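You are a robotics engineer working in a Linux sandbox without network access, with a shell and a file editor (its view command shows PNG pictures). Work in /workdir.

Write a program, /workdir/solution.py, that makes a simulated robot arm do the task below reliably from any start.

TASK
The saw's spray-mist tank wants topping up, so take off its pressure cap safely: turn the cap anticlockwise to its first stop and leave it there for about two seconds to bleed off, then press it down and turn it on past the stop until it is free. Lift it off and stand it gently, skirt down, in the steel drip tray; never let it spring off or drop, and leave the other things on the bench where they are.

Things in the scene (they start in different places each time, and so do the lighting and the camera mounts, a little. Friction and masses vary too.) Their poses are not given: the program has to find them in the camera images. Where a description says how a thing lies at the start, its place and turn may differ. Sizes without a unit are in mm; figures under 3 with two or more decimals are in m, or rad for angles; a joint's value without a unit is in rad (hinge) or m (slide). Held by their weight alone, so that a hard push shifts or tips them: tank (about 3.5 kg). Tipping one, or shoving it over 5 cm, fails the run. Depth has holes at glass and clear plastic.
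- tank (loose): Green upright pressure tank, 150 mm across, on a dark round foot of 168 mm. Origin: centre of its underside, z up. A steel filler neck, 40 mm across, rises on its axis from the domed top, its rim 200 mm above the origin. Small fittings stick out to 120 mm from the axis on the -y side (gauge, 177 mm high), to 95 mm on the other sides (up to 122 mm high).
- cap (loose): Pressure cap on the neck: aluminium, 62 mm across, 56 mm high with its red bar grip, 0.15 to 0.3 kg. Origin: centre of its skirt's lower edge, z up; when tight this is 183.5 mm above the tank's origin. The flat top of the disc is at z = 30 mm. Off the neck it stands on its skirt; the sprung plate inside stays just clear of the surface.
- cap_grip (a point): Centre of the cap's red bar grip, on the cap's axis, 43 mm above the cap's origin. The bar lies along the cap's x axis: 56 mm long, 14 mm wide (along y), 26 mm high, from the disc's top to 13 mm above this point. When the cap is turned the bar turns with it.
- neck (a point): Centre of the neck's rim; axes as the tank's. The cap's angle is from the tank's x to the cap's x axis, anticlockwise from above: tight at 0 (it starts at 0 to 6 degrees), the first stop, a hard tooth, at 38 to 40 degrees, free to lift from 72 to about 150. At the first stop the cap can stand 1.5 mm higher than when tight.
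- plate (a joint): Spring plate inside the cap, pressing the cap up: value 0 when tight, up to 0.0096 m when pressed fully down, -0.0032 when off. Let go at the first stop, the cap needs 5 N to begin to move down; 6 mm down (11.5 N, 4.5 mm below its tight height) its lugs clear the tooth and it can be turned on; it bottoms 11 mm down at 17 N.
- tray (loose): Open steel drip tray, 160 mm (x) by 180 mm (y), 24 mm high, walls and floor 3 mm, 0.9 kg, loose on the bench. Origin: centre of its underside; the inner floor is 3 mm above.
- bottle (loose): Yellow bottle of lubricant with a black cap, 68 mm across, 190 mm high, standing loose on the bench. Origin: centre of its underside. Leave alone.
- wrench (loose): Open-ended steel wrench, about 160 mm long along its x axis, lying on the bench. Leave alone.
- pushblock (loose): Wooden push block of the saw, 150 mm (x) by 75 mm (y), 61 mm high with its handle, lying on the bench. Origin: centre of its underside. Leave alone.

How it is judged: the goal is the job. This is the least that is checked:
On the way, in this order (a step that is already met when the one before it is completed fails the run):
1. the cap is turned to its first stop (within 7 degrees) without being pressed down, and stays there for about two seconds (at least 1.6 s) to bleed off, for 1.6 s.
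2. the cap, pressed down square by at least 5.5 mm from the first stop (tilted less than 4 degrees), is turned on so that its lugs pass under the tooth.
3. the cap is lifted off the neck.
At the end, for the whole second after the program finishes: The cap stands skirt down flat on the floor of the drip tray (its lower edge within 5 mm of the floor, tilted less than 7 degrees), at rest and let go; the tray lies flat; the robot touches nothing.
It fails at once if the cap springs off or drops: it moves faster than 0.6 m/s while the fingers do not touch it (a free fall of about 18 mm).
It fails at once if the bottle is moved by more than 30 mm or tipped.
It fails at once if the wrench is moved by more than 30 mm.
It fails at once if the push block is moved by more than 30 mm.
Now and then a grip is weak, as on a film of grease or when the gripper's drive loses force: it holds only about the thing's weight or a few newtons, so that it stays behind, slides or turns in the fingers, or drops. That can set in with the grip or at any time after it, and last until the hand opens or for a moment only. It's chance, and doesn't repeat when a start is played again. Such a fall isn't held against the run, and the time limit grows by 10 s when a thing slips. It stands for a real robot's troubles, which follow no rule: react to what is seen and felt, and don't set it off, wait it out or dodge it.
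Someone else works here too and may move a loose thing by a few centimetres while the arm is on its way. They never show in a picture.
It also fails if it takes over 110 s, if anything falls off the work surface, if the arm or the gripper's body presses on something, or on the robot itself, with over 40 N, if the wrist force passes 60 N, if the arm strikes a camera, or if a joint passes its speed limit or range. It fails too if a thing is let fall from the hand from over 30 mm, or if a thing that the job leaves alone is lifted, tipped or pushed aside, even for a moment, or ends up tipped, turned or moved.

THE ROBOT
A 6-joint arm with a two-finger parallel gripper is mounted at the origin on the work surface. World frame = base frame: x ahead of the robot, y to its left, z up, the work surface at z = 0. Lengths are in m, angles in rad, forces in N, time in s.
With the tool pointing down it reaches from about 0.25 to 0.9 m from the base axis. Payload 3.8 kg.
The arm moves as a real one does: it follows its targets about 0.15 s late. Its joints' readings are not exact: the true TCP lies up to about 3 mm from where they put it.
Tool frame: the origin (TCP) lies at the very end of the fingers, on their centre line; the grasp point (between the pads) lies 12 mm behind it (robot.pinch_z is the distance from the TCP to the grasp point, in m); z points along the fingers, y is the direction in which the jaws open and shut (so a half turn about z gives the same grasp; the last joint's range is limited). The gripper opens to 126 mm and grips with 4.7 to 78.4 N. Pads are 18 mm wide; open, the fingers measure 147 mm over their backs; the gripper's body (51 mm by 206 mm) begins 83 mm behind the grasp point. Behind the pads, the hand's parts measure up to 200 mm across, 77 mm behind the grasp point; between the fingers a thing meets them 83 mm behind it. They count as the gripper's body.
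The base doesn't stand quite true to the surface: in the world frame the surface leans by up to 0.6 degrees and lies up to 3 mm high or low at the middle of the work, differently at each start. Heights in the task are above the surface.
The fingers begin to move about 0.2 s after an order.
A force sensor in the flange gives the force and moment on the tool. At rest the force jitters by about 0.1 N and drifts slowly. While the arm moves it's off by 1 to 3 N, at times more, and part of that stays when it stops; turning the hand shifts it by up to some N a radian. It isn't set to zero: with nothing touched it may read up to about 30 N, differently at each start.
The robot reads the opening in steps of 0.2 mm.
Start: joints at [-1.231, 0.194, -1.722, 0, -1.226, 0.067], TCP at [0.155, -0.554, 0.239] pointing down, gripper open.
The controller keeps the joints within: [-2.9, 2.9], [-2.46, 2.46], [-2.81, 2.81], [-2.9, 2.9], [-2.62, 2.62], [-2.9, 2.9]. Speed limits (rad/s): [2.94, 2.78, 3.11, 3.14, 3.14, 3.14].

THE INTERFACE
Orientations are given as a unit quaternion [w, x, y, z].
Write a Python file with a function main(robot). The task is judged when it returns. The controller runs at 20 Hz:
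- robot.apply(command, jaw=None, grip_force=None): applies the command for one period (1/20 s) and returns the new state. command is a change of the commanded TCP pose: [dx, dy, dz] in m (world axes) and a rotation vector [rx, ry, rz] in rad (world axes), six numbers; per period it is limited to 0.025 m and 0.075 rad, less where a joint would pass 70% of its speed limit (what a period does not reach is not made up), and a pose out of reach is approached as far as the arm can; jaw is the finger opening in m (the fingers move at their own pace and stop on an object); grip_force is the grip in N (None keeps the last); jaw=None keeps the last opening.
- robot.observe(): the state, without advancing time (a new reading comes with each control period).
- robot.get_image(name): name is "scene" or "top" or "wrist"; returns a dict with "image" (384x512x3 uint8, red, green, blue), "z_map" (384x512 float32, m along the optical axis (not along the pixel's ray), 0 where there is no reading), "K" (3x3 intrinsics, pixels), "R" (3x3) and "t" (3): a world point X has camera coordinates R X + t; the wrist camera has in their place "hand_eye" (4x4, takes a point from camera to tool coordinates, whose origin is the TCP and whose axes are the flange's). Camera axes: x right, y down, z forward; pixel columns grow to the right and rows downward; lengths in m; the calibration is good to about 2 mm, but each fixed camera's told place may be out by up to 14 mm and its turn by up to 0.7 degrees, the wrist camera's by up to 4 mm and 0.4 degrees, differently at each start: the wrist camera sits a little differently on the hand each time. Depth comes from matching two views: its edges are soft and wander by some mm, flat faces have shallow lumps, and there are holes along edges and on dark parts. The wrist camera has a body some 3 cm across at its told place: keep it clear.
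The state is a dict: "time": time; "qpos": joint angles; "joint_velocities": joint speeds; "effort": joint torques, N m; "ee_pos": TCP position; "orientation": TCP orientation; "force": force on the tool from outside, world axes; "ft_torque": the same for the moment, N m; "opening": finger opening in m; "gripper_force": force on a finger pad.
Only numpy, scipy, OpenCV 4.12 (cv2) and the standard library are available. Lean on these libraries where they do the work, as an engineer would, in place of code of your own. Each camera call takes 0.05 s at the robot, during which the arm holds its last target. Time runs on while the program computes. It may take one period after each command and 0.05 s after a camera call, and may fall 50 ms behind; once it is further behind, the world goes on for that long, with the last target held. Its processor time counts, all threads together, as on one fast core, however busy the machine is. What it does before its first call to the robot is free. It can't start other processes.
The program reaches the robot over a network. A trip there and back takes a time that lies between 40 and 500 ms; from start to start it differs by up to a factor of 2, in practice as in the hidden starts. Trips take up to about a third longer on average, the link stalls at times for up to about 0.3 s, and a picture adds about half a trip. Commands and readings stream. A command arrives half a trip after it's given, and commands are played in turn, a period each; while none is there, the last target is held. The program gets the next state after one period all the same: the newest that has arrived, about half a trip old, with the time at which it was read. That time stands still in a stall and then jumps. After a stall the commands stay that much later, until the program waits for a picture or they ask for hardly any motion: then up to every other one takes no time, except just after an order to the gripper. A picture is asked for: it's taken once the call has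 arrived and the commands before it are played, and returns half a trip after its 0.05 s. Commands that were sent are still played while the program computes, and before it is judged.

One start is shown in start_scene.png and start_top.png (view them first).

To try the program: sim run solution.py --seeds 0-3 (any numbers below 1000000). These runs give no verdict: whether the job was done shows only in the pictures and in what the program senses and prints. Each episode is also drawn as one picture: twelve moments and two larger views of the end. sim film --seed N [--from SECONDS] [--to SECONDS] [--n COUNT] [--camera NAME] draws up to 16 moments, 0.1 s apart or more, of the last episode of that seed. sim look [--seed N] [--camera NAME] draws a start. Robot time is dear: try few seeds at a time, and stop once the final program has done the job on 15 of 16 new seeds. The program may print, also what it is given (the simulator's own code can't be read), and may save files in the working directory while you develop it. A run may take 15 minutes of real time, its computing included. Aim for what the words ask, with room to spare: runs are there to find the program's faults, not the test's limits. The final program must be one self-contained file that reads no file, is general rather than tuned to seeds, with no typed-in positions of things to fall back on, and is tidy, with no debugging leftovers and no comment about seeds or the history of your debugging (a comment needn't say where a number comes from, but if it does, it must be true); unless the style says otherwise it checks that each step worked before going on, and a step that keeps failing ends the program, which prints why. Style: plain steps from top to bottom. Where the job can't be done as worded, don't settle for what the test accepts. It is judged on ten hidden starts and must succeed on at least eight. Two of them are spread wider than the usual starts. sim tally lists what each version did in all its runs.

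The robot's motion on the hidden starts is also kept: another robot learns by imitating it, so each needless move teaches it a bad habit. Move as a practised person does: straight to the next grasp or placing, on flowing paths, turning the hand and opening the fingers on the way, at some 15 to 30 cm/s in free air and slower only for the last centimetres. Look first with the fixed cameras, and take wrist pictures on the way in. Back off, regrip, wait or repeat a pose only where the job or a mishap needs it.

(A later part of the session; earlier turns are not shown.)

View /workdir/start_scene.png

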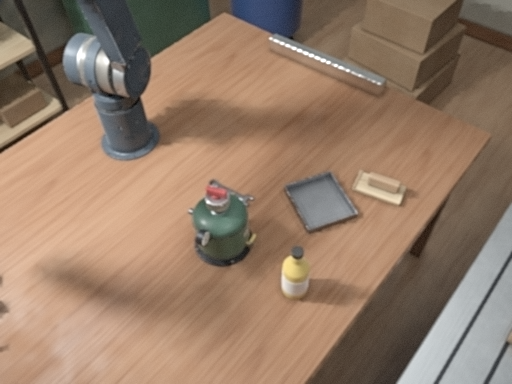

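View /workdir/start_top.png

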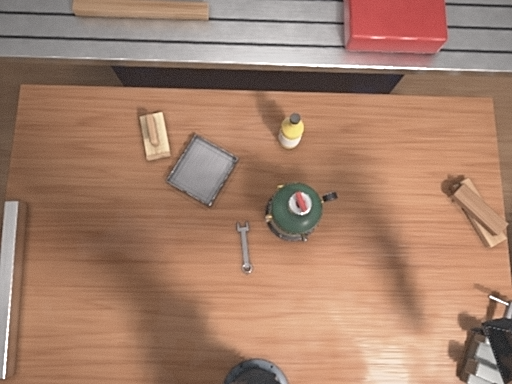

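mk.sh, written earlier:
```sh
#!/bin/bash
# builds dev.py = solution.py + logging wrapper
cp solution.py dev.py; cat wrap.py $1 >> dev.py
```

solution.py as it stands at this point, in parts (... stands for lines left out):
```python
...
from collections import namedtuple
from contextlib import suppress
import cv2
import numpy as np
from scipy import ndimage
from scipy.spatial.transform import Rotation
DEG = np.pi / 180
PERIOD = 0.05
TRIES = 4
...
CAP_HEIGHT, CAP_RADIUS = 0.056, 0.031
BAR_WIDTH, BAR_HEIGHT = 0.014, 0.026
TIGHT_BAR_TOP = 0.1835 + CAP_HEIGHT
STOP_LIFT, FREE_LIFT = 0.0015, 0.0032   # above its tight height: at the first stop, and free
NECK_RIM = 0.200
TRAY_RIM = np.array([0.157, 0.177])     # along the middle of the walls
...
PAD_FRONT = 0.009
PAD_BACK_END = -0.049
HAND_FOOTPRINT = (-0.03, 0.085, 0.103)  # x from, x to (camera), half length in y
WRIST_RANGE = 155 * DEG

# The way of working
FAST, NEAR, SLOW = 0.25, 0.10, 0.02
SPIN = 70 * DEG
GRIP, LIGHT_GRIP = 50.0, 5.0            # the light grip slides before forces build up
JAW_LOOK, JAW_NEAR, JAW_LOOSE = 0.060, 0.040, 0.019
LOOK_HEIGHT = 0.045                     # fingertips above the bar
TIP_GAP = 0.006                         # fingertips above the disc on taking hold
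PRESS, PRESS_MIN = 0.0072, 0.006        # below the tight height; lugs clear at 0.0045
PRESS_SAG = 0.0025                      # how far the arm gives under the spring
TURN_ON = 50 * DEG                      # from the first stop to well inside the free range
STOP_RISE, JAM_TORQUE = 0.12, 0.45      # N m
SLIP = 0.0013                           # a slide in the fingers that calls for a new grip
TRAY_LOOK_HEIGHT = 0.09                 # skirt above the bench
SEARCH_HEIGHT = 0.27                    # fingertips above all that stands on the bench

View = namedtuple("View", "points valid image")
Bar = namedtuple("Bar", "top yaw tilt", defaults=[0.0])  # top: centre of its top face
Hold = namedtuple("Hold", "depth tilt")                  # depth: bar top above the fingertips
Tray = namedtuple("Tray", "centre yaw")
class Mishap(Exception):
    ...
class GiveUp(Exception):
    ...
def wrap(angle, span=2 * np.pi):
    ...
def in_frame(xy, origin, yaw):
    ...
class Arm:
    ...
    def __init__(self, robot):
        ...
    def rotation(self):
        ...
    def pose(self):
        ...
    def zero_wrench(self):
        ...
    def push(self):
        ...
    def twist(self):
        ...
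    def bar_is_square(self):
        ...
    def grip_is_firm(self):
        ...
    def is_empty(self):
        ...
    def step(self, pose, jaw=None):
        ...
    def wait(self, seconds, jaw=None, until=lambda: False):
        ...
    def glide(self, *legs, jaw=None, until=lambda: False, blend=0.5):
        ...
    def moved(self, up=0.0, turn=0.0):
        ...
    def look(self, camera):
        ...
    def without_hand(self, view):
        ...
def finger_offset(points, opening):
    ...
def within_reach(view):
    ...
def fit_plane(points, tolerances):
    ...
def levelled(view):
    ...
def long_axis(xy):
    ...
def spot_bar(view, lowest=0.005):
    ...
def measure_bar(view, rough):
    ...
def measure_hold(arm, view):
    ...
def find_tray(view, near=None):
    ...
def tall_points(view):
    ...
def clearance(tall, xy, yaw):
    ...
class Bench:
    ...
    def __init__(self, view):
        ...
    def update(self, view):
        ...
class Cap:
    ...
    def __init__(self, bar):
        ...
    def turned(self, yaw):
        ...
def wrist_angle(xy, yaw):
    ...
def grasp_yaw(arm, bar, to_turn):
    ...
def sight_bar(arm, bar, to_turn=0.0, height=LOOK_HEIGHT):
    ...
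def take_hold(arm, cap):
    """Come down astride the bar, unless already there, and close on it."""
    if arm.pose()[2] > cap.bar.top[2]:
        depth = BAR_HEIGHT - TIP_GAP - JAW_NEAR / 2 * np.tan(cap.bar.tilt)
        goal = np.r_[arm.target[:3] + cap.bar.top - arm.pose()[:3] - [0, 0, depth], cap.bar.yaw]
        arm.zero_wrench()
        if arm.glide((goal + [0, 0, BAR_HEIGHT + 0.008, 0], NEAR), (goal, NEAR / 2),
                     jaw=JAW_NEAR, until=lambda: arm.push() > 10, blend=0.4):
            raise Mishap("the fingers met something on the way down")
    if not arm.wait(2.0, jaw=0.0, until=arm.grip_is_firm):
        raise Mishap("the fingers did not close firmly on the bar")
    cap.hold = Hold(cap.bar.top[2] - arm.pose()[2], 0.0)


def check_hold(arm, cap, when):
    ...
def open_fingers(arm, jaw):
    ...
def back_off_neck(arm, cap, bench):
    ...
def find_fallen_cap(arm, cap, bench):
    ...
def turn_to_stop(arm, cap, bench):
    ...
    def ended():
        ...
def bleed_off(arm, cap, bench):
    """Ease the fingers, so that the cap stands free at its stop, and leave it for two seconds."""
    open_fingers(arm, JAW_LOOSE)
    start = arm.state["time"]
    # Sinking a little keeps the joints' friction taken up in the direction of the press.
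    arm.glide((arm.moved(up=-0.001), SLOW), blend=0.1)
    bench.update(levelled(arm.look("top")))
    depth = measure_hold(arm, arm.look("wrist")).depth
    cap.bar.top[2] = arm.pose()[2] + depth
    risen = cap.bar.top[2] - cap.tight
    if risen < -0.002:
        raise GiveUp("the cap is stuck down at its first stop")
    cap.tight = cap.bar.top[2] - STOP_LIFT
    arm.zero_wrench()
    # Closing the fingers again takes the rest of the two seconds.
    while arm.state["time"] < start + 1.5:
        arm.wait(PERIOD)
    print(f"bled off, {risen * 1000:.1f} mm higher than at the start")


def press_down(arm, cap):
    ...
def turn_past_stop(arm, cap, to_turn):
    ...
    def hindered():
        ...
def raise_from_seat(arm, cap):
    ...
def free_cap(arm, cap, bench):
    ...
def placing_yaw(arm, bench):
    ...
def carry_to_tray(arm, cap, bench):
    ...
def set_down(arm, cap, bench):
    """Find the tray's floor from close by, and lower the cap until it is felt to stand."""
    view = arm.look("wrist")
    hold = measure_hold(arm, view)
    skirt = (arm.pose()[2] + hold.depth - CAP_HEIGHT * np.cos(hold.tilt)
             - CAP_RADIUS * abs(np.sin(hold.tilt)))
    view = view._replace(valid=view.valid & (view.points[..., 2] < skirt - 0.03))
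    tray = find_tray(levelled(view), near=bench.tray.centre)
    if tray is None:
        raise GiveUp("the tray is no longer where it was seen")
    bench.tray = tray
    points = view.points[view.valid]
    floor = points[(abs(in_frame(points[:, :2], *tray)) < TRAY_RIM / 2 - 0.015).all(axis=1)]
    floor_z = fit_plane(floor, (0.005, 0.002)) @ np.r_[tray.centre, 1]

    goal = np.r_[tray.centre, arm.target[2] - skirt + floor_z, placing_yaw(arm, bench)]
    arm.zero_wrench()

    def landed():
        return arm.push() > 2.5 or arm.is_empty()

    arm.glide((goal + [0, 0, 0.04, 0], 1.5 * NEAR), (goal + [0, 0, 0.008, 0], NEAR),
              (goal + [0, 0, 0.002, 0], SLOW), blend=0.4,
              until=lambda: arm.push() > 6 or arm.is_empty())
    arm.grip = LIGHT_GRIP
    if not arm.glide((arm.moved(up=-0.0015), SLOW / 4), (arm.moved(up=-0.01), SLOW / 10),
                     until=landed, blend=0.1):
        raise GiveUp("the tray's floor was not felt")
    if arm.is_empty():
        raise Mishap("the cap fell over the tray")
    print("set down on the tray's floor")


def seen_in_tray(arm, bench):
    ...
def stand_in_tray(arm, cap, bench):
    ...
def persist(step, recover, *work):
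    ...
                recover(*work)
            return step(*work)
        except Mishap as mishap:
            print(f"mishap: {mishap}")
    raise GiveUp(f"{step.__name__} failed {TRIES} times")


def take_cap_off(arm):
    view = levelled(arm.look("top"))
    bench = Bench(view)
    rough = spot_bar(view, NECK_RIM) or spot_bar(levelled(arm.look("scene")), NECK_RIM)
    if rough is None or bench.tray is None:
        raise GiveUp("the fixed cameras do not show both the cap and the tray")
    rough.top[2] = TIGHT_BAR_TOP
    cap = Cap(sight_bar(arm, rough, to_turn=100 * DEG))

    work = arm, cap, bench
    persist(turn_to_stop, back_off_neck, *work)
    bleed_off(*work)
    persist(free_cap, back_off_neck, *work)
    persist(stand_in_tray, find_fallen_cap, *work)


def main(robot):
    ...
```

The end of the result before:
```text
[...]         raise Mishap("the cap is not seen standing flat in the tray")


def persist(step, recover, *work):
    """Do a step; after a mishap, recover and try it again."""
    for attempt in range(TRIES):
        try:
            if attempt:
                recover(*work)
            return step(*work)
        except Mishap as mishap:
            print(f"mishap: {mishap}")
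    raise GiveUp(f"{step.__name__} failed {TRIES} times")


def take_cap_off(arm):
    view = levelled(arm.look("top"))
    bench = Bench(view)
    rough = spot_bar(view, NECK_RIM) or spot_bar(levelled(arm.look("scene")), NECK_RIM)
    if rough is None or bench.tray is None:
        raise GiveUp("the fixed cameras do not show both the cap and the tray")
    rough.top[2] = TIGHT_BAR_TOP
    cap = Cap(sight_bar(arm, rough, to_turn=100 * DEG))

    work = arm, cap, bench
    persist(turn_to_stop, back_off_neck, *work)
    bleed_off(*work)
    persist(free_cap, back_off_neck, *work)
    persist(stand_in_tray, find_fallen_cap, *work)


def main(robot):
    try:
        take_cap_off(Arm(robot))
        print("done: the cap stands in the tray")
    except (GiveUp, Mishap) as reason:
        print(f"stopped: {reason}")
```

```bash
cd /workdir; python3 - <<'E'
s=open('solution.py').read()
i=s.index('    arm.zero_wrench()\n\n    def landed'); j=s.index('    if arm.is_empty():\n        raise Mishap("the cap fell over')
s=s[:i]+'''    arm.zero_wrench()
    if not arm.glide((goal + [0, 0, 0.04, 0], 1.5 * NEAR), (goal + [0, 0, 0.008, 0], NEAR),
                     (goal + [0, 0, 0.002, 0], SLOW), until=arm.is_empty, blend=0.4):
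        arm.grip = LIGHT_GRIP
        if not arm.glide((arm.moved(up=-0.0015), SLOW / 4), (arm.moved(up=-0.01), SLOW / 10),
                         until=lambda: arm.push() > 2.5 or arm.is_empty(), blend=0.1):
            raise GiveUp("the tray's floor was not felt")
'''+s[j:]
s=s.replace('''    work = arm, cap, bench
''','''    work = arm, cap, bench
''').replace('''def take_cap_off(arm):
''','''def take_cap_off(arm):
    """The whole job: look, turn to the stop, bleed off, free the cap, stand it in the tray."""
''')
open('solution.py','w').write(s)
E
sim run solution.py --seeds 100-107
```

```text
seed 100: ran (27.81 s, 0.49 s of it while the program computed)
  peaks (forces smoothed over 0.04 s; joint_speed as a share of its limit): {'wrist_N': 18.28, 'joint_speed': 0.25}
  printed:
    first stop felt after 35 degrees
    bled off, 1.0 mm higher than at the start
    pressed 8.1 mm below its tight height with 14 N
    turned free and raised
    set down on the tray's floor
    done: the cap stands in the tray
seed 101: ran (27.17 s, 0.49 s of it while the program computed)
  peaks (forces smoothed over 0.04 s; joint_speed as a share of its limit): {'wrist_N': 16.79, 'joint_speed': 0.24}
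  printed:
    first stop felt after 37 degrees
    bled off, 0.9 mm higher than at the start
    pressed 8.1 mm below its tight height with 13 N
    turned free and raised
    set down on the tray's floor
    done: the cap stands in the tray
seed 102: ran (27.52 s, 0.51 s of it while the program computed)
  peaks (forces smoothed over 0.04 s; joint_speed as a share of its limit): {'wrist_N': 15.75, 'joint_speed': 0.24}; upsets: ['tray was moved 26 mm at 20.2 s']
  printed:
    first stop felt after 34 degrees
    bled off, 1.1 mm higher than at the start
    pressed 7.5 mm below its tight height with 13 N
    turned free and raised
    set down on the tray's floor
    done: the cap stands in the tray
seed 103: ran (28.53 s, 0.49 s of it while the program computed)
  peaks (forces smoothed over 0.04 s; joint_speed as a share of its limit): {'wrist_N': 14.48, 'joint_speed': 0.39}; upsets: ['tray was moved 18 mm at 20.8 s']
  printed:
    first stop felt after 39 degrees
    bled off, 2.6 mm higher than at the start
    pressed 7.7 mm below its tight height with 13 N
    turned free and raised
    set down on the tray's floor
    done: the cap stands in the tray
seed 104: ran (28.52 s, 0.47 s of it while the program computed)
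  peaks (forces smoothed over 0.04 s; joint_speed as a share of its limit): {'wrist_N': 15.58, 'joint_speed': 0.25}
  printed:
    first stop felt after 34 degrees
    bled off, 2.1 mm higher than at the start
    pressed 6.3 mm below its tight height with 13 N
    turned free and raised
    set down on the tray's floor
    done: the cap stands in the tray
seed 105: ran (29.42 s, 0.46 s of it while the program computed)
  peaks (forces smoothed over 0.04 s; joint_speed as a share of its limit): {'wrist_N': 17.22, 'joint_speed': 0.25}; upsets: ['tray was moved 29 mm at 22.0 s']
  printed:
    first stop felt after 37 degrees
    bled off, 1.1 mm higher than at the start
    pressed 6.4 mm below its tight height with 12 N
    turned free and raised
    set down on the tray's floor
    done: the cap stands in the tray
seed 106: ran (27.24 s, 0.48 s of it while the program computed)
  peaks (forces smoothed over 0.04 s; joint_speed as a share of its limit): {'wrist_N': 19.06, 'joint_speed': 0.24}
  printed:
    first stop felt after 33 degrees
    bled off, 1.5 mm higher than at the start
    pressed 7.2 mm below its tight height with 13 N
    turned free and raised
    set down on the tray's floor
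    done: the cap stands in the tray
seed 107: ran (36.45 s, 0.44 s of it while the program computed)
  peaks (forces smoothed over 0.04 s; joint_speed as a share of its limit): {'wrist_N': 15.82, 'joint_speed': 0.24}
  printed:
    first stop felt after 37 degrees
    bled off, 1.0 mm higher than at the start
    mishap: the bar slipped while it was pressed
    pressed 8.4 mm below its tight height with 14 N
    turned free and raised
    set down on the tray's floor
    done: the cap stands in the tray
seed 100 drawn, picture: /workdir/pics/film_38_100.png
seed 101 drawn, picture: /workdir/pics/film_38_101.png
seed 102 drawn, picture: /workdir/pics/film_38_102.png
seed 103 drawn, picture: /workdir/pics/film_38_103.png
seed 104 drawn, picture: /workdir/pics/film_38_104.png
seed 105 drawn, picture: /workdir/pics/film_38_105.png
seed 106 drawn, picture: /workdir/pics/film_38_106.png
seed 107 drawn, picture: /workdir/pics/film_38_107.png
8 run
```

View /workdir/pics/film_38_103.png

View /workdir/pics/film_38_107.png

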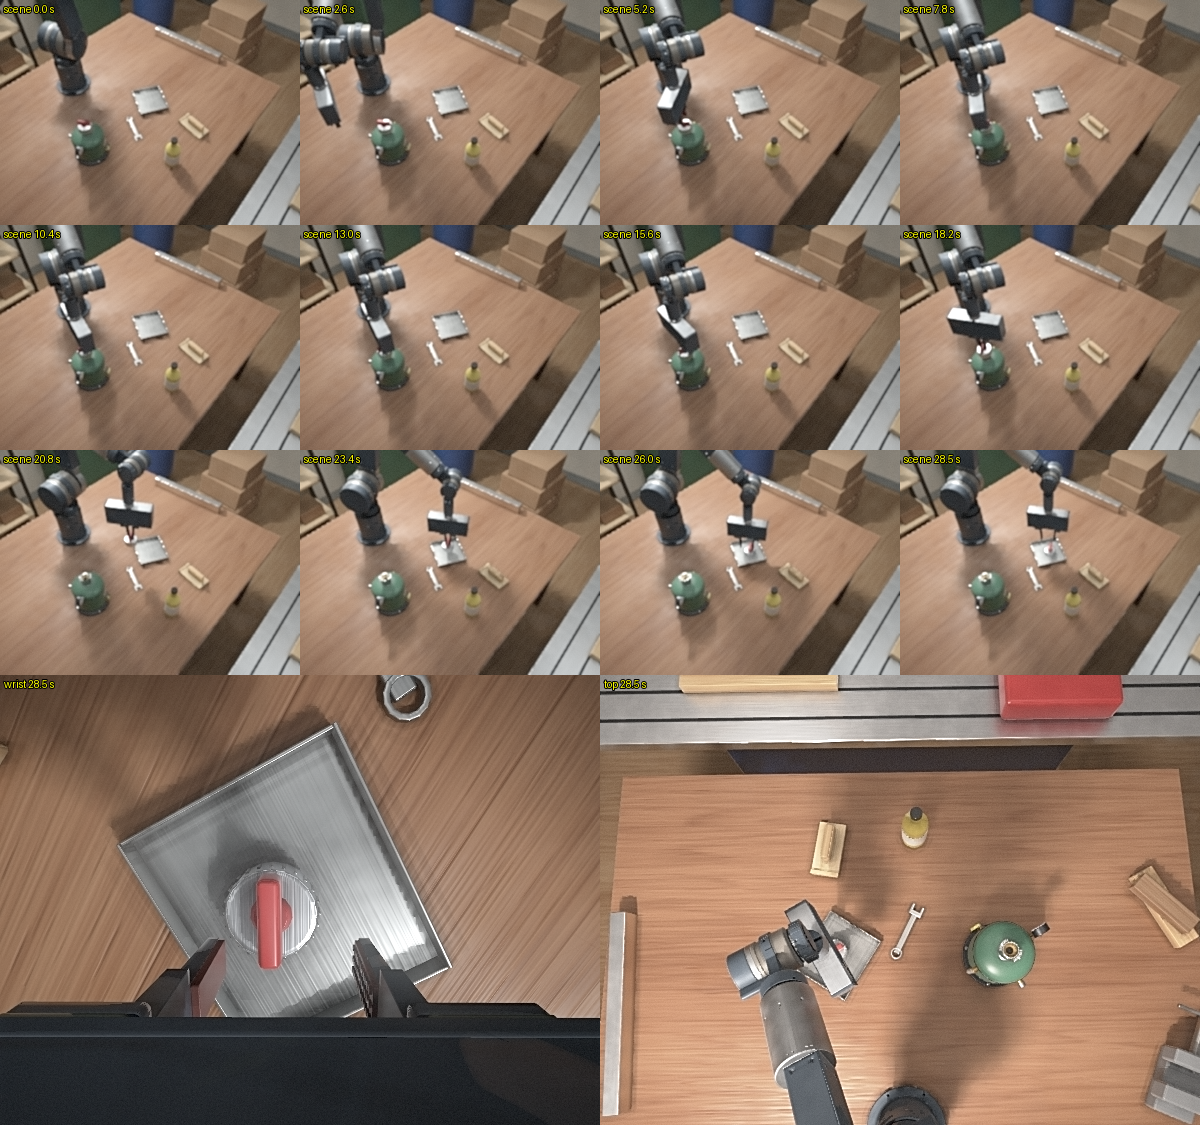

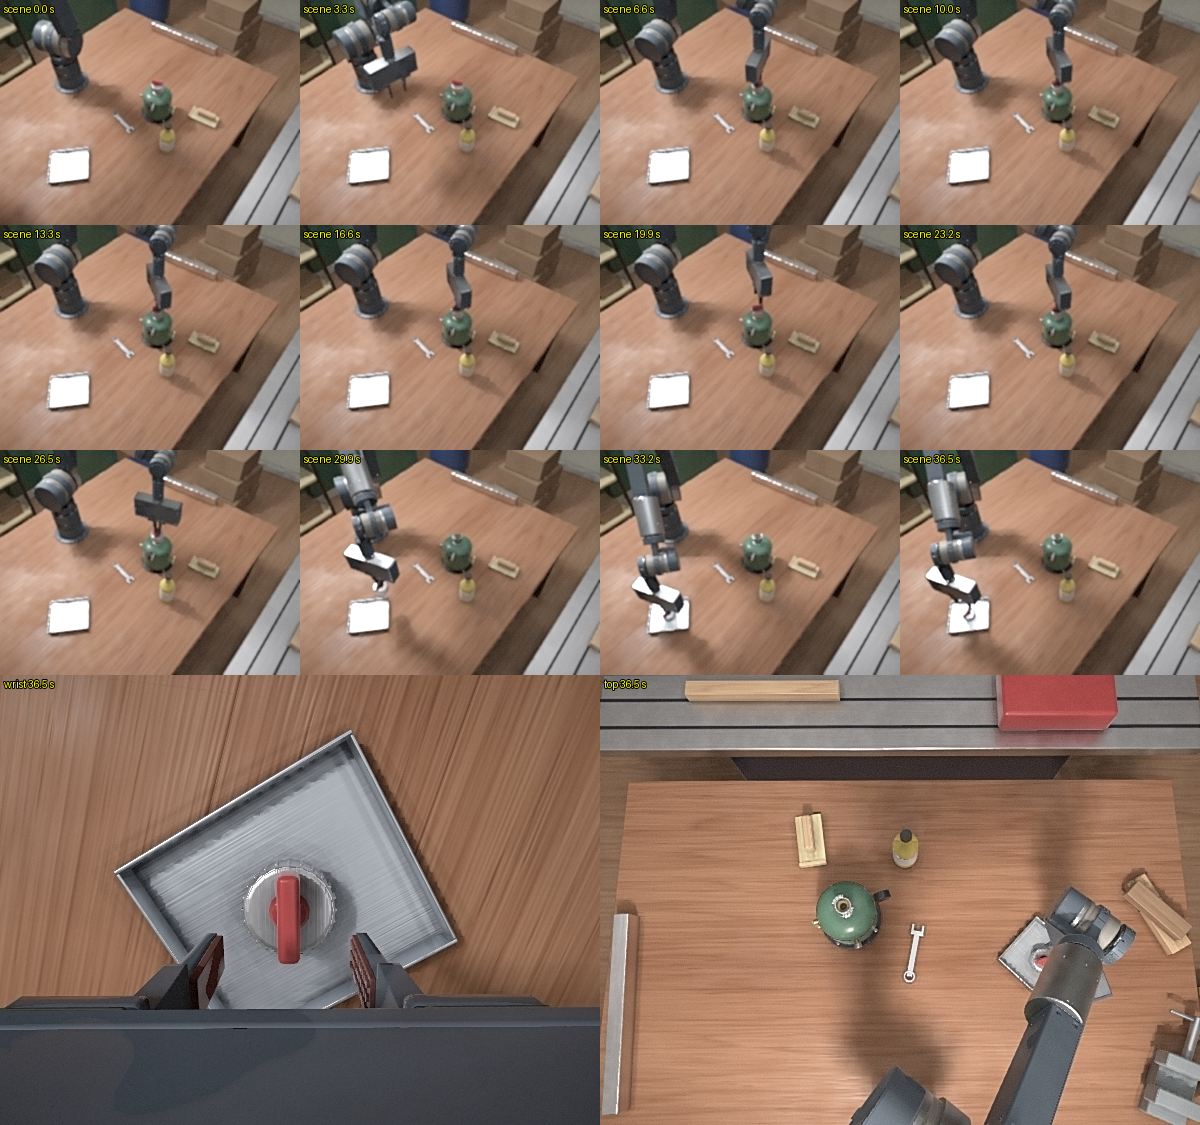

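```bash
cd /workdir; sim film --seed 103 --from 24.6 --to 26.9 --n 12 --camera wrist
```

```text
picture: /workdir/pics/part_0_103.png
```

View /workdir/pics/part_0_103.png

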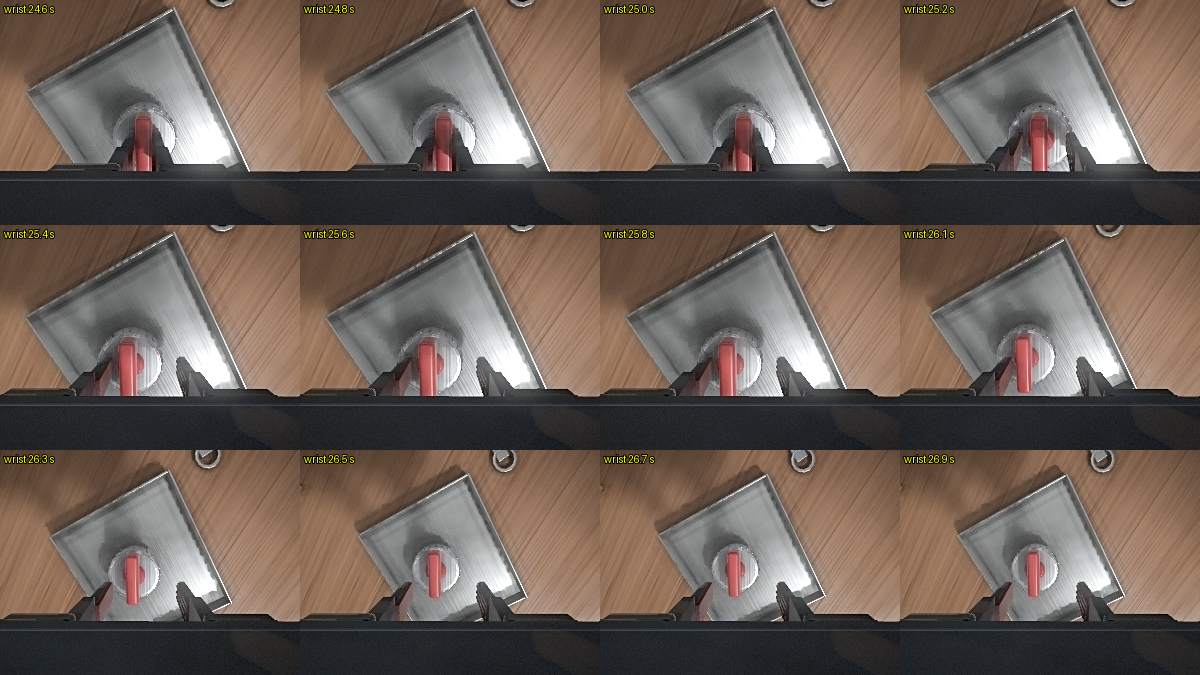

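```bash
cd /workdir; python3 - <<'E'
s=open('solution.py').read()
def rep(a,b):
    global s
    assert s.count(a)==1,a
    s=s.replace(a,b)
rep('TIP_GAP = 0.006 ','TIP_GAP = 0.0075')
rep('PRESS_SAG = 0.0025','PRESS_SAG = 0.003 ')
rep('(arm.moved(up=-0.0015), SLOW / 4), (arm.moved(up=-0.01), SLOW / 10)','(arm.moved(up=-0.001), SLOW / 4), (arm.moved(up=-0.013), SLOW / 10)')
rep('''    print("set down on''','''    arm.step(arm.moved(up=0.001))       # takes back what was sent before the touch was reported
    print("set down on''')
open('solution.py','w').write(s)
E
sim run solution.py --seeds 200-207 | grep -v drawn
```

```text
seed 200: ran (37.78 s, 0.51 s of it while the program computed)
  peaks (forces smoothed over 0.04 s; joint_speed as a share of its limit): {'wrist_N': 15.03, 'joint_speed': 0.25}
  printed:
    first stop felt after 39 degrees
    bled off, 1.2 mm higher than at the start
    mishap: the bar slipped while it was pressed
    pressed 8.7 mm below its tight height with 15 N
    turned free and raised
    set down on the tray's floor
    done: the cap stands in the tray
seed 201: ran (27.05 s, 0.46 s of it while the program computed)
  peaks (forces smoothed over 0.04 s; joint_speed as a share of its limit): {'wrist_N': 22.61, 'joint_speed': 0.25}
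  printed:
    first stop felt after 37 degrees
    bled off, 0.9 mm higher than at the start
    pressed 8.3 mm below its tight height with 14 N
    turned free and raised
    set down on the tray's floor
    done: the cap stands in the tray
seed 202: ran (29.72 s, 0.45 s of it while the program computed)
  peaks (forces smoothed over 0.04 s; joint_speed as a share of its limit): {'wrist_N': 17.74, 'joint_speed': 0.25}
  printed:
    first stop felt after 35 degrees
    bled off, 1.0 mm higher than at the start
    pressed 8.6 mm below its tight height with 14 N
    turned free and raised
    set down on the tray's floor
    done: the cap stands in the tray
seed 203: ran (28.5 s, 0.42 s of it while the program computed)
  peaks (forces smoothed over 0.04 s; joint_speed as a share of its limit): {'wrist_N': 16.1, 'joint_speed': 0.25}; upsets: ['tray was moved 23 mm at 21.4 s']
  printed:
    first stop felt after 35 degrees
    bled off, 1.0 mm higher than at the start
    pressed 6.7 mm below its tight height with 13 N
    turned free and raised
    set down on the tray's floor
    done: the cap stands in the tray
seed 204: ran (29.7 s, 0.47 s of it while the program computed)
  peaks (forces smoothed over 0.04 s; joint_speed as a share of its limit): {'wrist_N': 13.75, 'joint_speed': 0.26}
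  printed:
    first stop felt after 38 degrees
    bled off, 1.4 mm higher than at the start
    pressed 7.7 mm below its tight height with 12 N
    turned free and raised
    set down on the tray's floor
    done: the cap stands in the tray
seed 205: ran (35.24 s, 0.48 s of it while the program computed)
  peaks (forces smoothed over 0.04 s; joint_speed as a share of its limit): {'wrist_N': 14.28, 'joint_speed': 0.25}; upsets: ['tray was moved 21 mm at 28.5 s']
  printed:
    first stop felt after 37 degrees
    bled off, 1.4 mm higher than at the start
    mishap: the bar slipped while it was pressed
    pressed 8.8 mm below its tight height with 14 N
    turned free and raised
    set down on the tray's floor
    done: the cap stands in the tray
seed 206: ran (28.89 s, 0.47 s of it while the program computed)
  peaks (forces smoothed over 0.04 s; joint_speed as a share of its limit): {'wrist_N': 18.1, 'joint_speed': 0.25}; upsets: ['tray was moved 22 mm at 21.5 s']
  printed:
    first stop felt after 34 degrees
    bled off, 1.3 mm higher than at the start
    pressed 6.7 mm below its tight height with 13 N
    turned free and raised
    set down on the tray's floor
    done: the cap stands in the tray
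seed 207: ran (27.3 s, 0.43 s of it while the program computed)
  peaks (forces smoothed over 0.04 s; joint_speed as a share of its limit): {'wrist_N': 18.9, 'joint_speed': 0.39}; upsets: ['tray was moved 16 mm at 19.4 s']
  printed:
    first stop felt after 35 degrees
    bled off, 0.9 mm higher than at the start
    pressed 7.5 mm below its tight height with 13 N
    turned free and raised
    set down on the tray's floor
    done: the cap stands in the tray
8 run
```

```bash
cd /workdir; sim run solution.py --seeds 208-215 | grep -v drawn; sim film --seed 200 --from 11.5 --to 15.5 --n 4 --camera wrist; sim film --seed 205 --from 10.5 --to 14.5 --n 4 --camera wrist; ls -t pics | head -20
python3 - <<'E'
import cv2,glob,numpy as np,os
f=[max(glob.glob('pics/film_*_%d.png'%s),key=os.path.getmtime) for s in range(200,216)]
ims=[cv2.putText(cv2.resize(cv2.imread(x)[675:],(660,250)),x[-7:-4],(250,20),0,.7,(0,255,255),2) for x in f]
ims+=[ims[0]*0]*2
cv2.imwrite('p.png',np.vstack([np.hstack(ims[i:i+3]) for i in range(0,18,3)]))
g=[cv2.imread(max(glob.glob('pics/part_*_%d.png'%s),key=os.path.getmtime)) for s in(200,205)]
print([x.shape for x in g]);cv2.imwrite('d.png',cv2.resize(np.vstack(g),None,fx=1.6,fy=1.6,interpolation=cv2.INTER_CUBIC))
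E
```

View /workdir/p.png

View /workdir/d.png

```text
seed 208: ran (48.48 s, 0.49 s of it while the program computed)
  peaks (forces smoothed over 0.04 s; joint_speed as a share of its limit): {'wrist_N': 14.96, 'joint_speed': 0.24}
  printed:
    first stop felt after 37 degrees
    bled off, 1.9 mm higher than at the start
    mishap: the bar slipped while it was pressed
    pressed 8.3 mm below its tight height with 14 N
    mishap: the bar slipped as it was lifted
    turned free and raised
    set down on the tray's floor
    done: the cap stands in the tray
seed 209: ran (28.08 s, 0.51 s of it while the program computed)
  peaks (forces smoothed over 0.04 s; joint_speed as a share of its limit): {'wrist_N': 18.64, 'joint_speed': 0.25}
  printed:
    first stop felt after 37 degrees
    bled off, 1.2 mm higher than at the start
    pressed 7.8 mm below its tight height with 13 N
    turned free and raised
    set down on the tray's floor
    done: the cap stands in the tray
seed 210: ran (25.33 s, 0.5 s of it while the program computed)
  peaks (forces smoothed over 0.04 s; joint_speed as a share of its limit): {'wrist_N': 14.7, 'joint_speed': 0.53}; upsets: ['tray was moved 23 mm at 18.2 s']
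  printed:
    first stop felt after 34 degrees
    bled off, 1.3 mm higher than at the start
    pressed 8.4 mm below its tight height with 14 N
    turned free and raised
    set down on the tray's floor
    done: the cap stands in the tray
seed 211: ran (26.62 s, 0.48 s of it while the program computed)
  peaks (forces smoothed over 0.04 s; joint_speed as a share of its limit): {'wrist_N': 19.28, 'joint_speed': 0.25}; upsets: ['tray was moved 22 mm at 19.8 s']
  printed:
    first stop felt after 35 degrees
    bled off, 1.6 mm higher than at the start
    pressed 7.8 mm below its tight height with 14 N
    turned free and raised
    set down on the tray's floor
    done: the cap stands in the tray
seed 212: ran (34.49 s, 0.48 s of it while the program computed)
  peaks (forces smoothed over 0.04 s; joint_speed as a share of its limit): {'wrist_N': 15.26, 'joint_speed': 0.44}
  printed:
    first stop felt after 35 degrees
    bled off, 2.8 mm higher than at the start
    mishap: the bar slipped while it was pressed
    pressed 8.7 mm below its tight height with 15 N
    turned free and raised
    set down on the tray's floor
    done: the cap stands in the tray
seed 213: ran (27.64 s, 0.47 s of it while the program computed)
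  peaks (forces smoothed over 0.04 s; joint_speed as a share of its limit): {'wrist_N': 17.85, 'joint_speed': 0.25}
  printed:
    first stop felt after 37 degrees
    bled off, 1.4 mm higher than at the start
    pressed 7.9 mm below its tight height with 13 N
    turned free and raised
    set down on the tray's floor
    done: the cap stands in the tray
seed 214: ran (26.24 s, 0.47 s of it while the program computed)
  peaks (forces smoothed over 0.04 s; joint_speed as a share of its limit): {'wrist_N': 17.67, 'joint_speed': 0.24}; upsets: ['tray was moved 24 mm at 19.6 s']
  printed:
    first stop felt after 34 degrees
    bled off, 1.4 mm higher than at the start
    pressed 8.2 mm below its tight height with 14 N
    turned free and raised
    set down on the tray's floor
    done: the cap stands in the tray
seed 215: ran (29.49 s, 0.45 s of it while the program computed)
  peaks (forces smoothed over 0.04 s; joint_speed as a share of its limit): {'wrist_N': 16.35, 'joint_speed': 0.24}; upsets: ['tray was moved 25 mm at 21.8 s']
  printed:
    first stop felt after 36 degrees
    bled off, 1.1 mm higher than at the start
    pressed 6.5 mm below its tight height with 13 N
    turned free and raised
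    set down on the tray's floor
    done: the cap stands in the tray
8 run
picture: /workdir/pics/part_1_200.png
picture: /workdir/pics/part_2_205.png
part_2_205.png
part_1_200.png
film_54_215.png
film_54_214.png
film_54_213.png
film_54_212.png
film_54_211.png
film_54_210.png
film_54_209.png
film_54_208.png
film_46_207.png
film_46_206.png
film_46_205.png
film_46_204.png
film_46_203.png
film_46_202.png
film_46_201.png
film_46_200.png
part_0_103.png
film_38_107.png
[(900, 1200, 3), (900, 1200, 3)]
```

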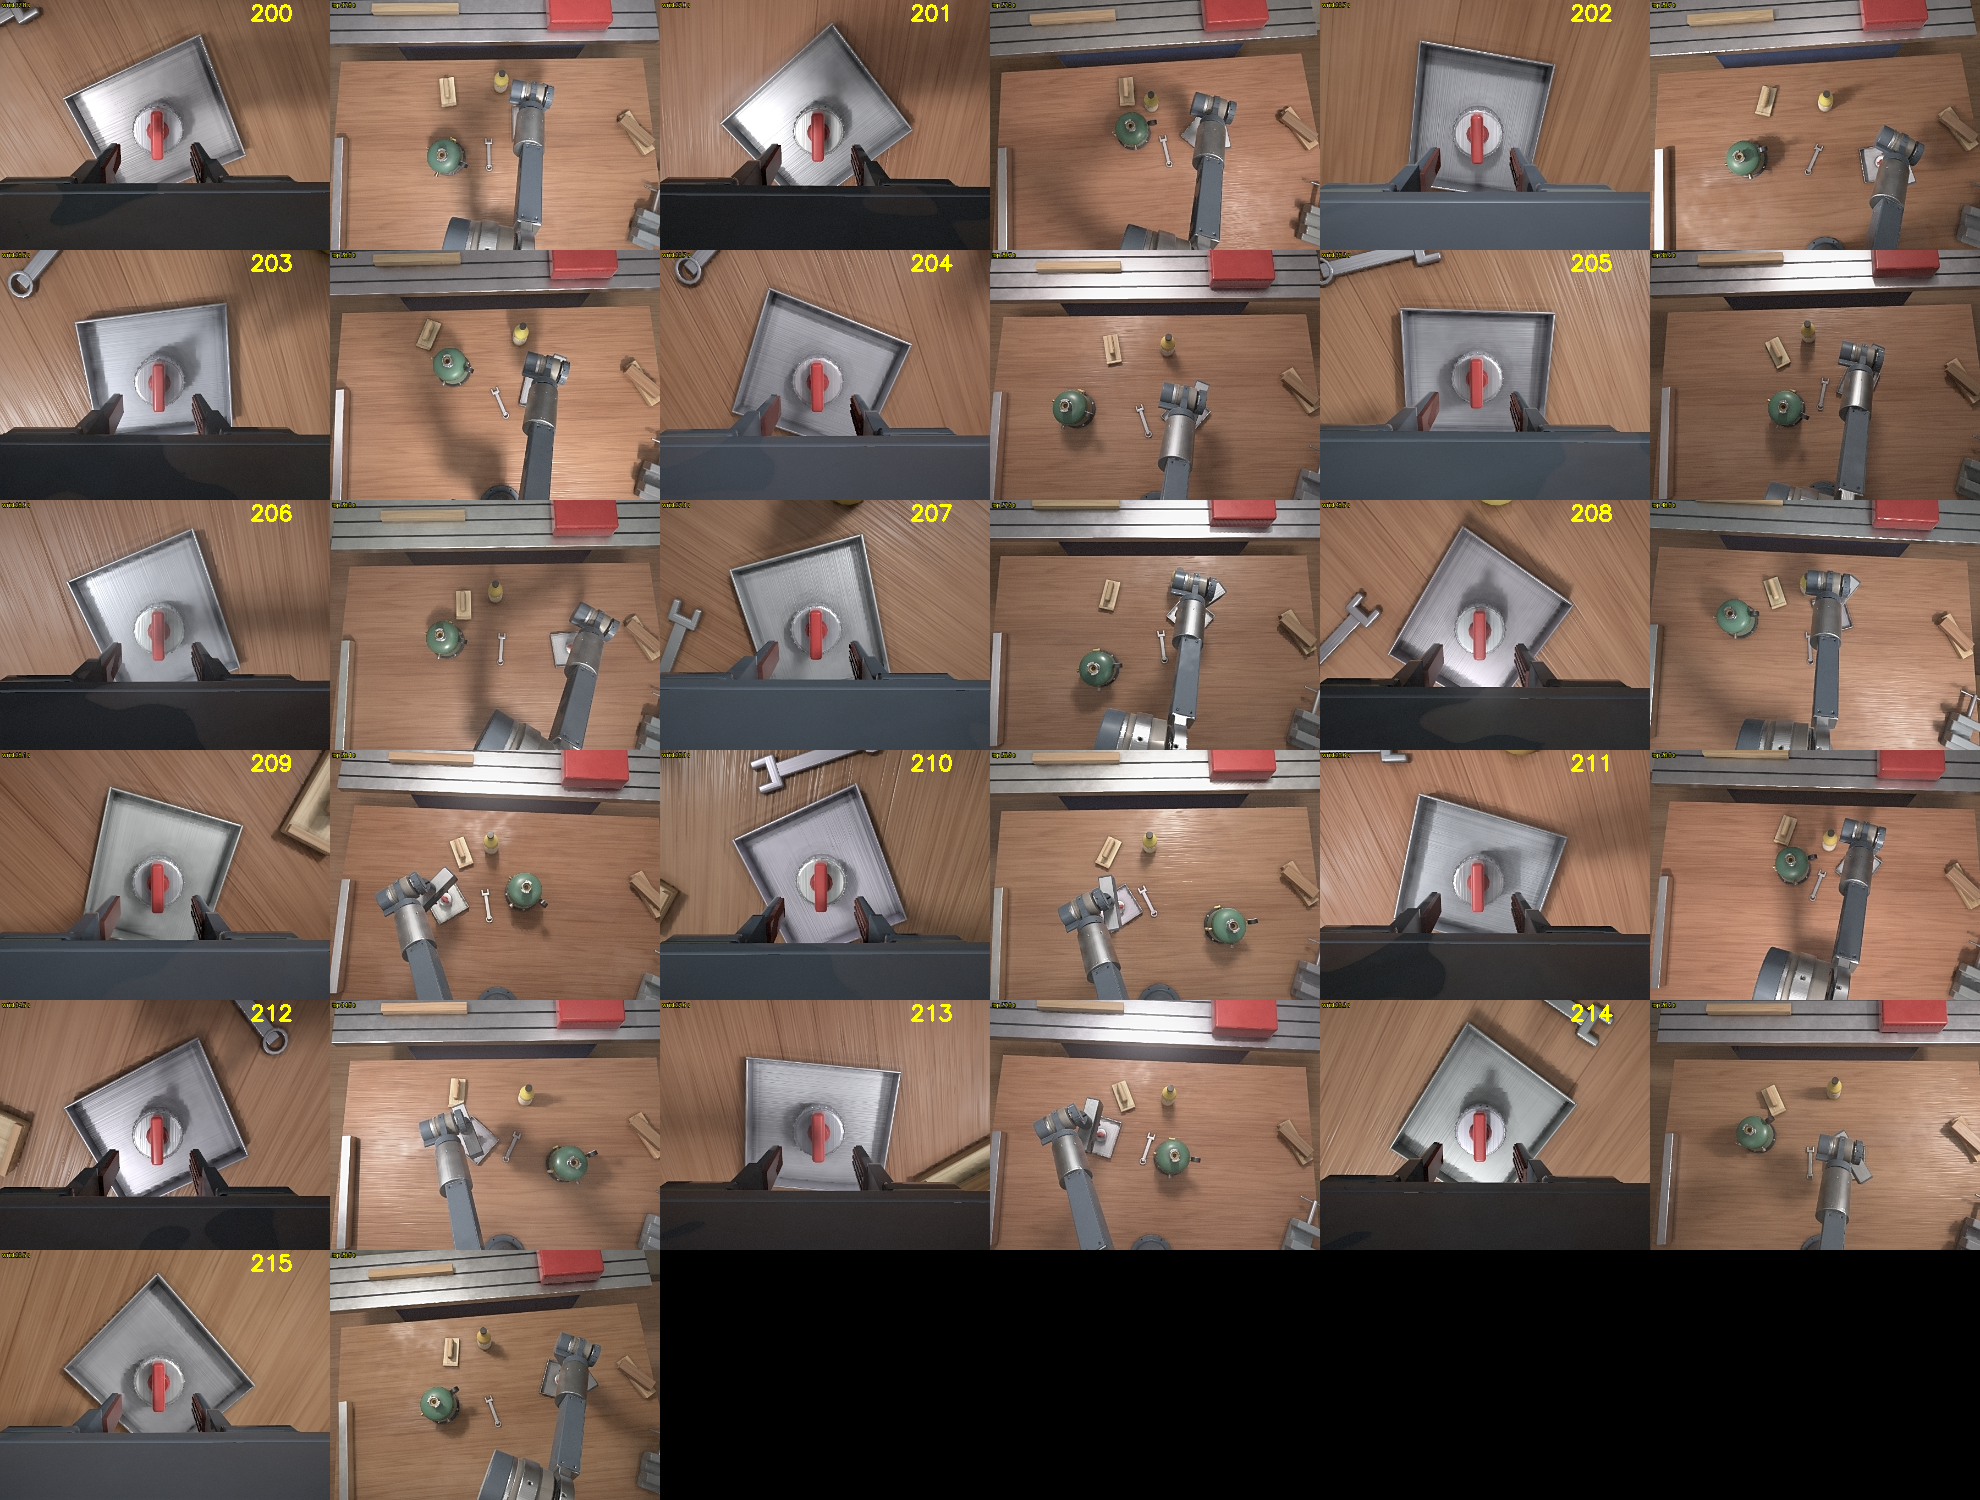

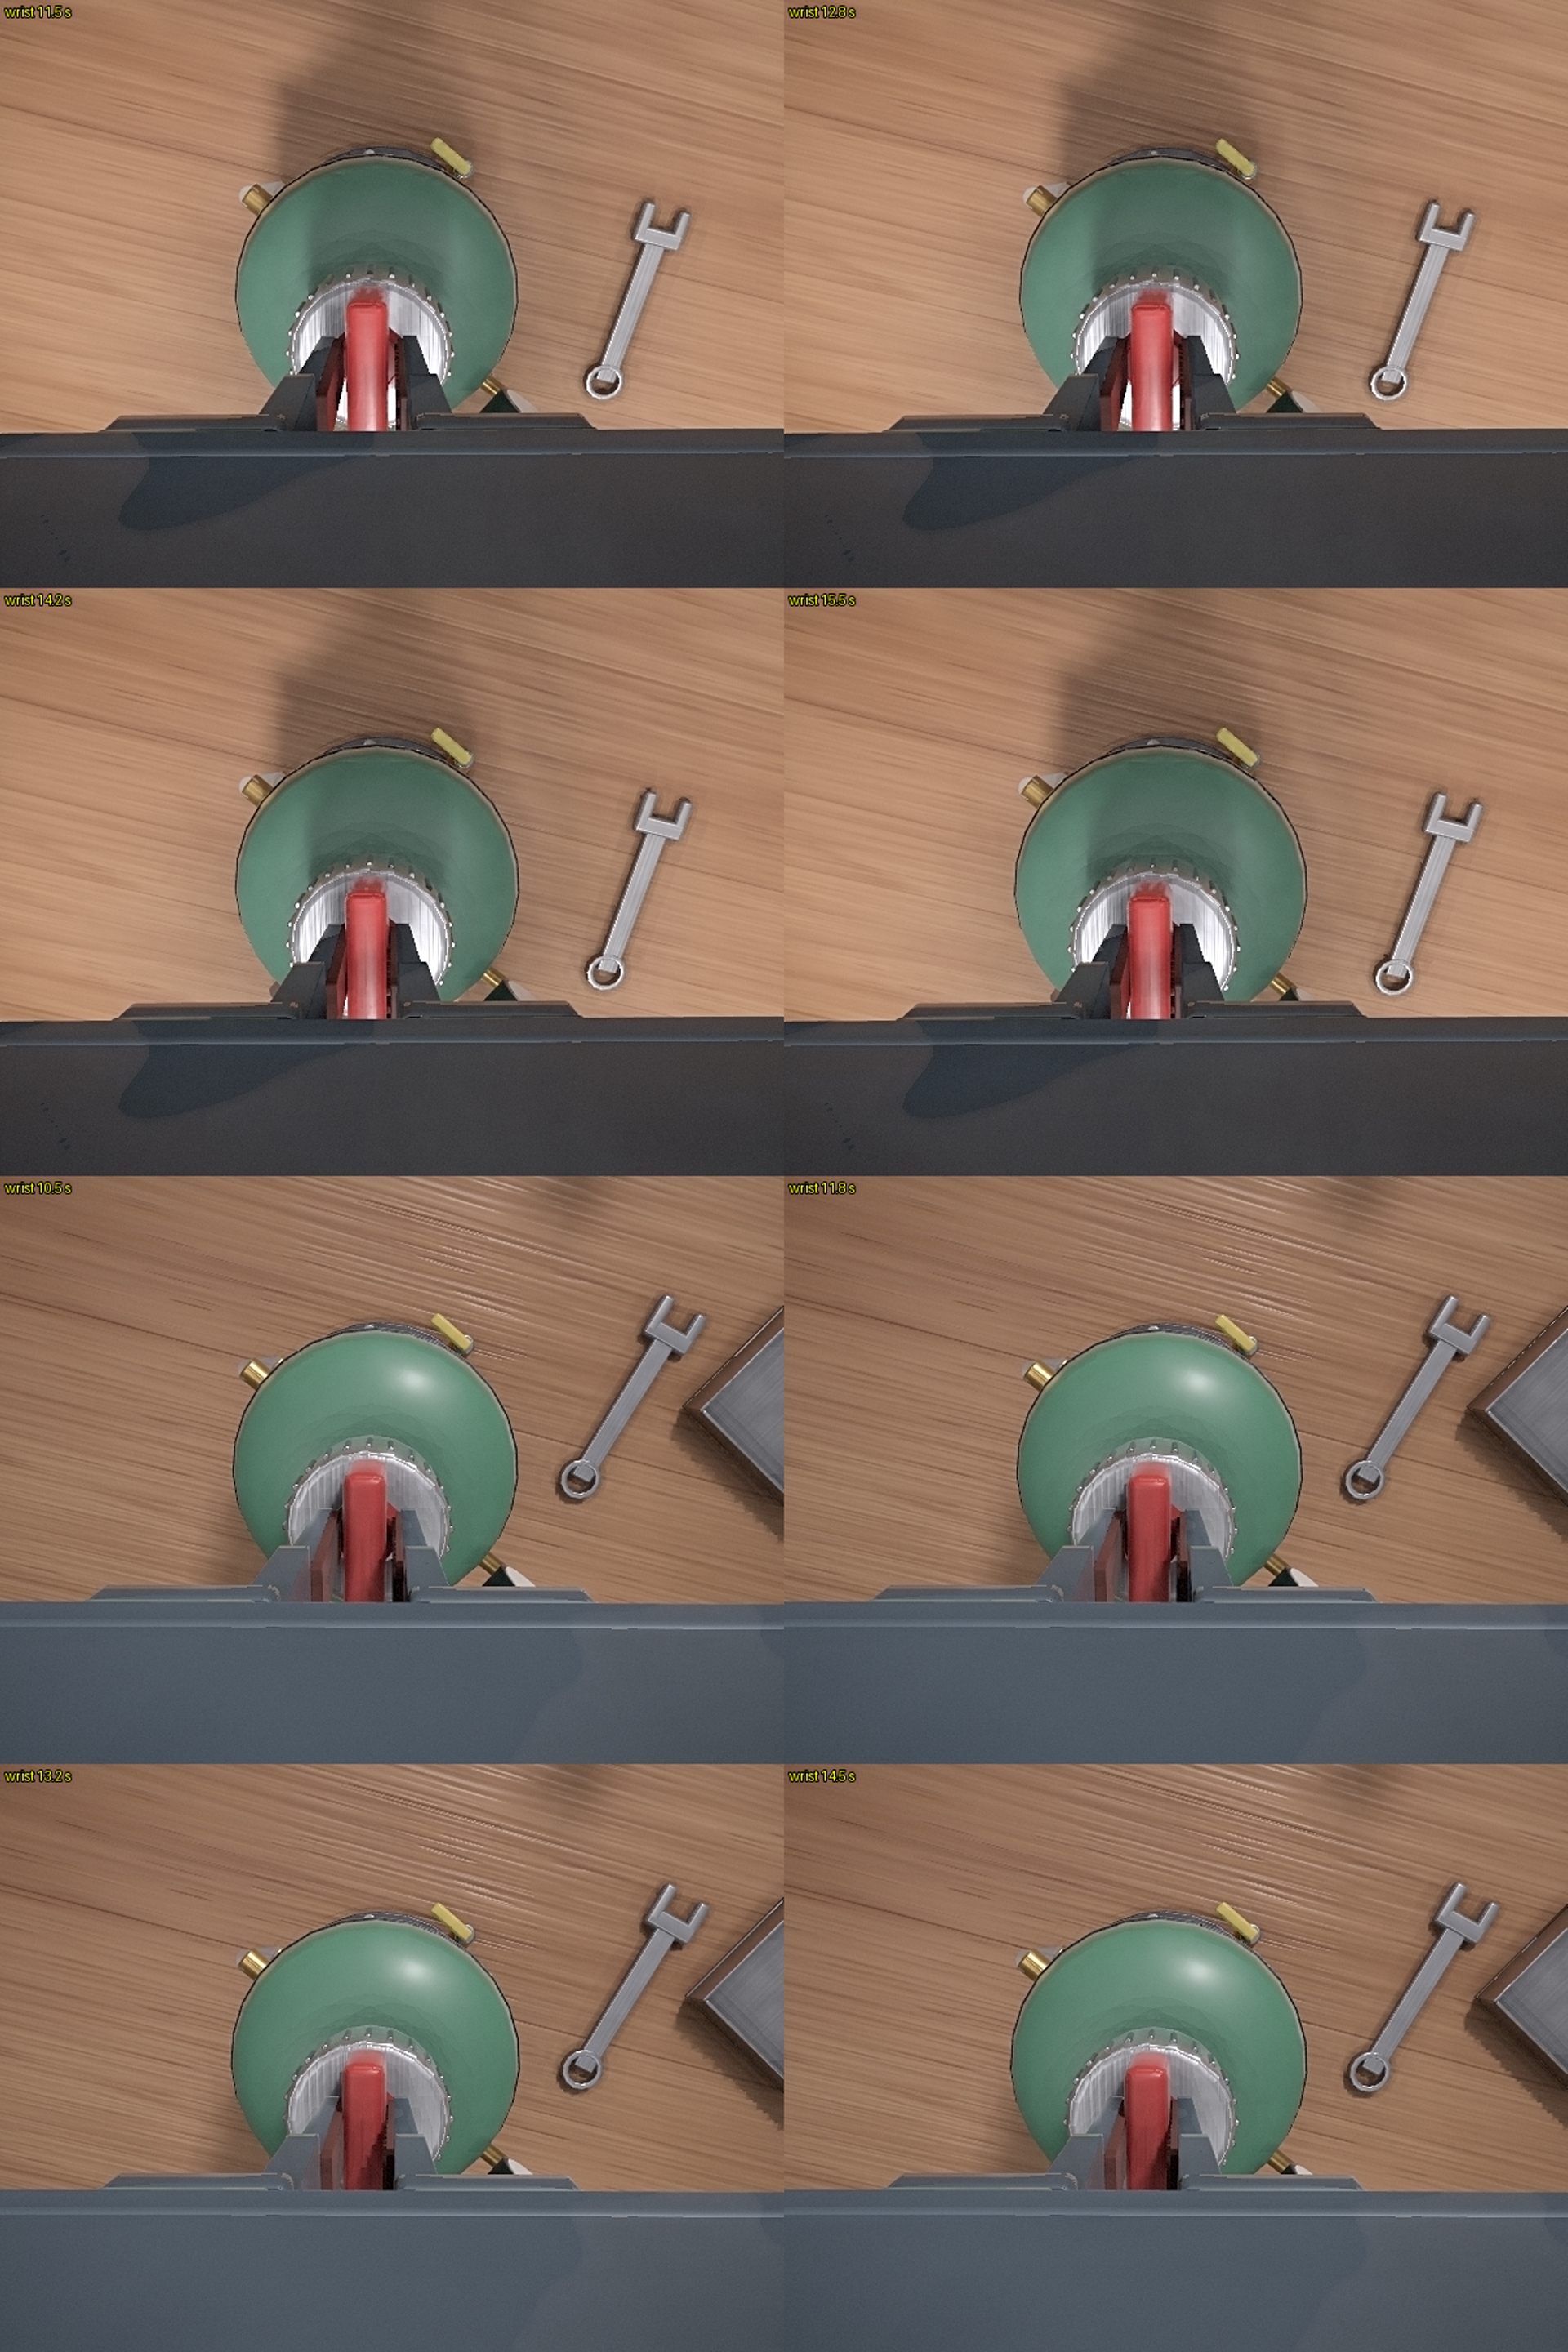

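```bash
cd /workdir; sim tally; rm -rf data logs __pycache__ v*.py off*.py ex?.py grab.py dev.py wrap.py inj_drop.py pl.py mk.sh d.png p.png top_all.png scene_all.png; ls; wc -l solution.py
```

```text
version 1, grab.py: 1 runs, on seeds 0; peak wrist force 0 N, highest fall 0 mm, largest shift of a thing to be left alone 0 mm
version 2, grab.py: 11 runs, on seeds 1-11; peak wrist force 0 N, highest fall 0 mm, largest shift of a thing to be left alone 0 mm
version 3, ex1.py: 3 runs, on seeds 0-2; peak wrist force 1 N, highest fall 0 mm, largest shift of a thing to be left alone 0 mm
version 4, ex2.py: 1 runs, on seeds 0; peak wrist force 16 N, highest fall 0 mm, largest shift of a thing to be left alone 0 mm
version 5, dev.py: 3 runs, on seeds 1-3; peak wrist force 27 N, highest fall 0 mm, largest shift of a thing to be left alone 0 mm
version 6, dev.py: 3 runs, on seeds 3-5; peak wrist force 15 N, highest fall 0 mm, largest shift of a thing to be left alone 0 mm
version 7, dev.py: 4 runs, on seeds 5-8; peak wrist force 37 N, highest fall 1 mm, largest shift of a thing to be left alone 0 mm
version 8, dev.py: 4 runs, on seeds 9-12; peak wrist force 28 N, highest fall 176 mm, largest shift of a thing to be left alone 2 mm
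version 9, solution.py: 8 runs, on seeds 100-107; peak wrist force 19 N, highest fall 0 mm, largest shift of a thing to be left alone 0 mm
version 10, solution.py as it stands: 16 runs, on seeds 200-215; peak wrist force 23 N, highest fall 0 mm, largest shift of a thing to be left alone 0 mm
pics
solution.py
start_scene.png
start_top.png
678 solution.py
```

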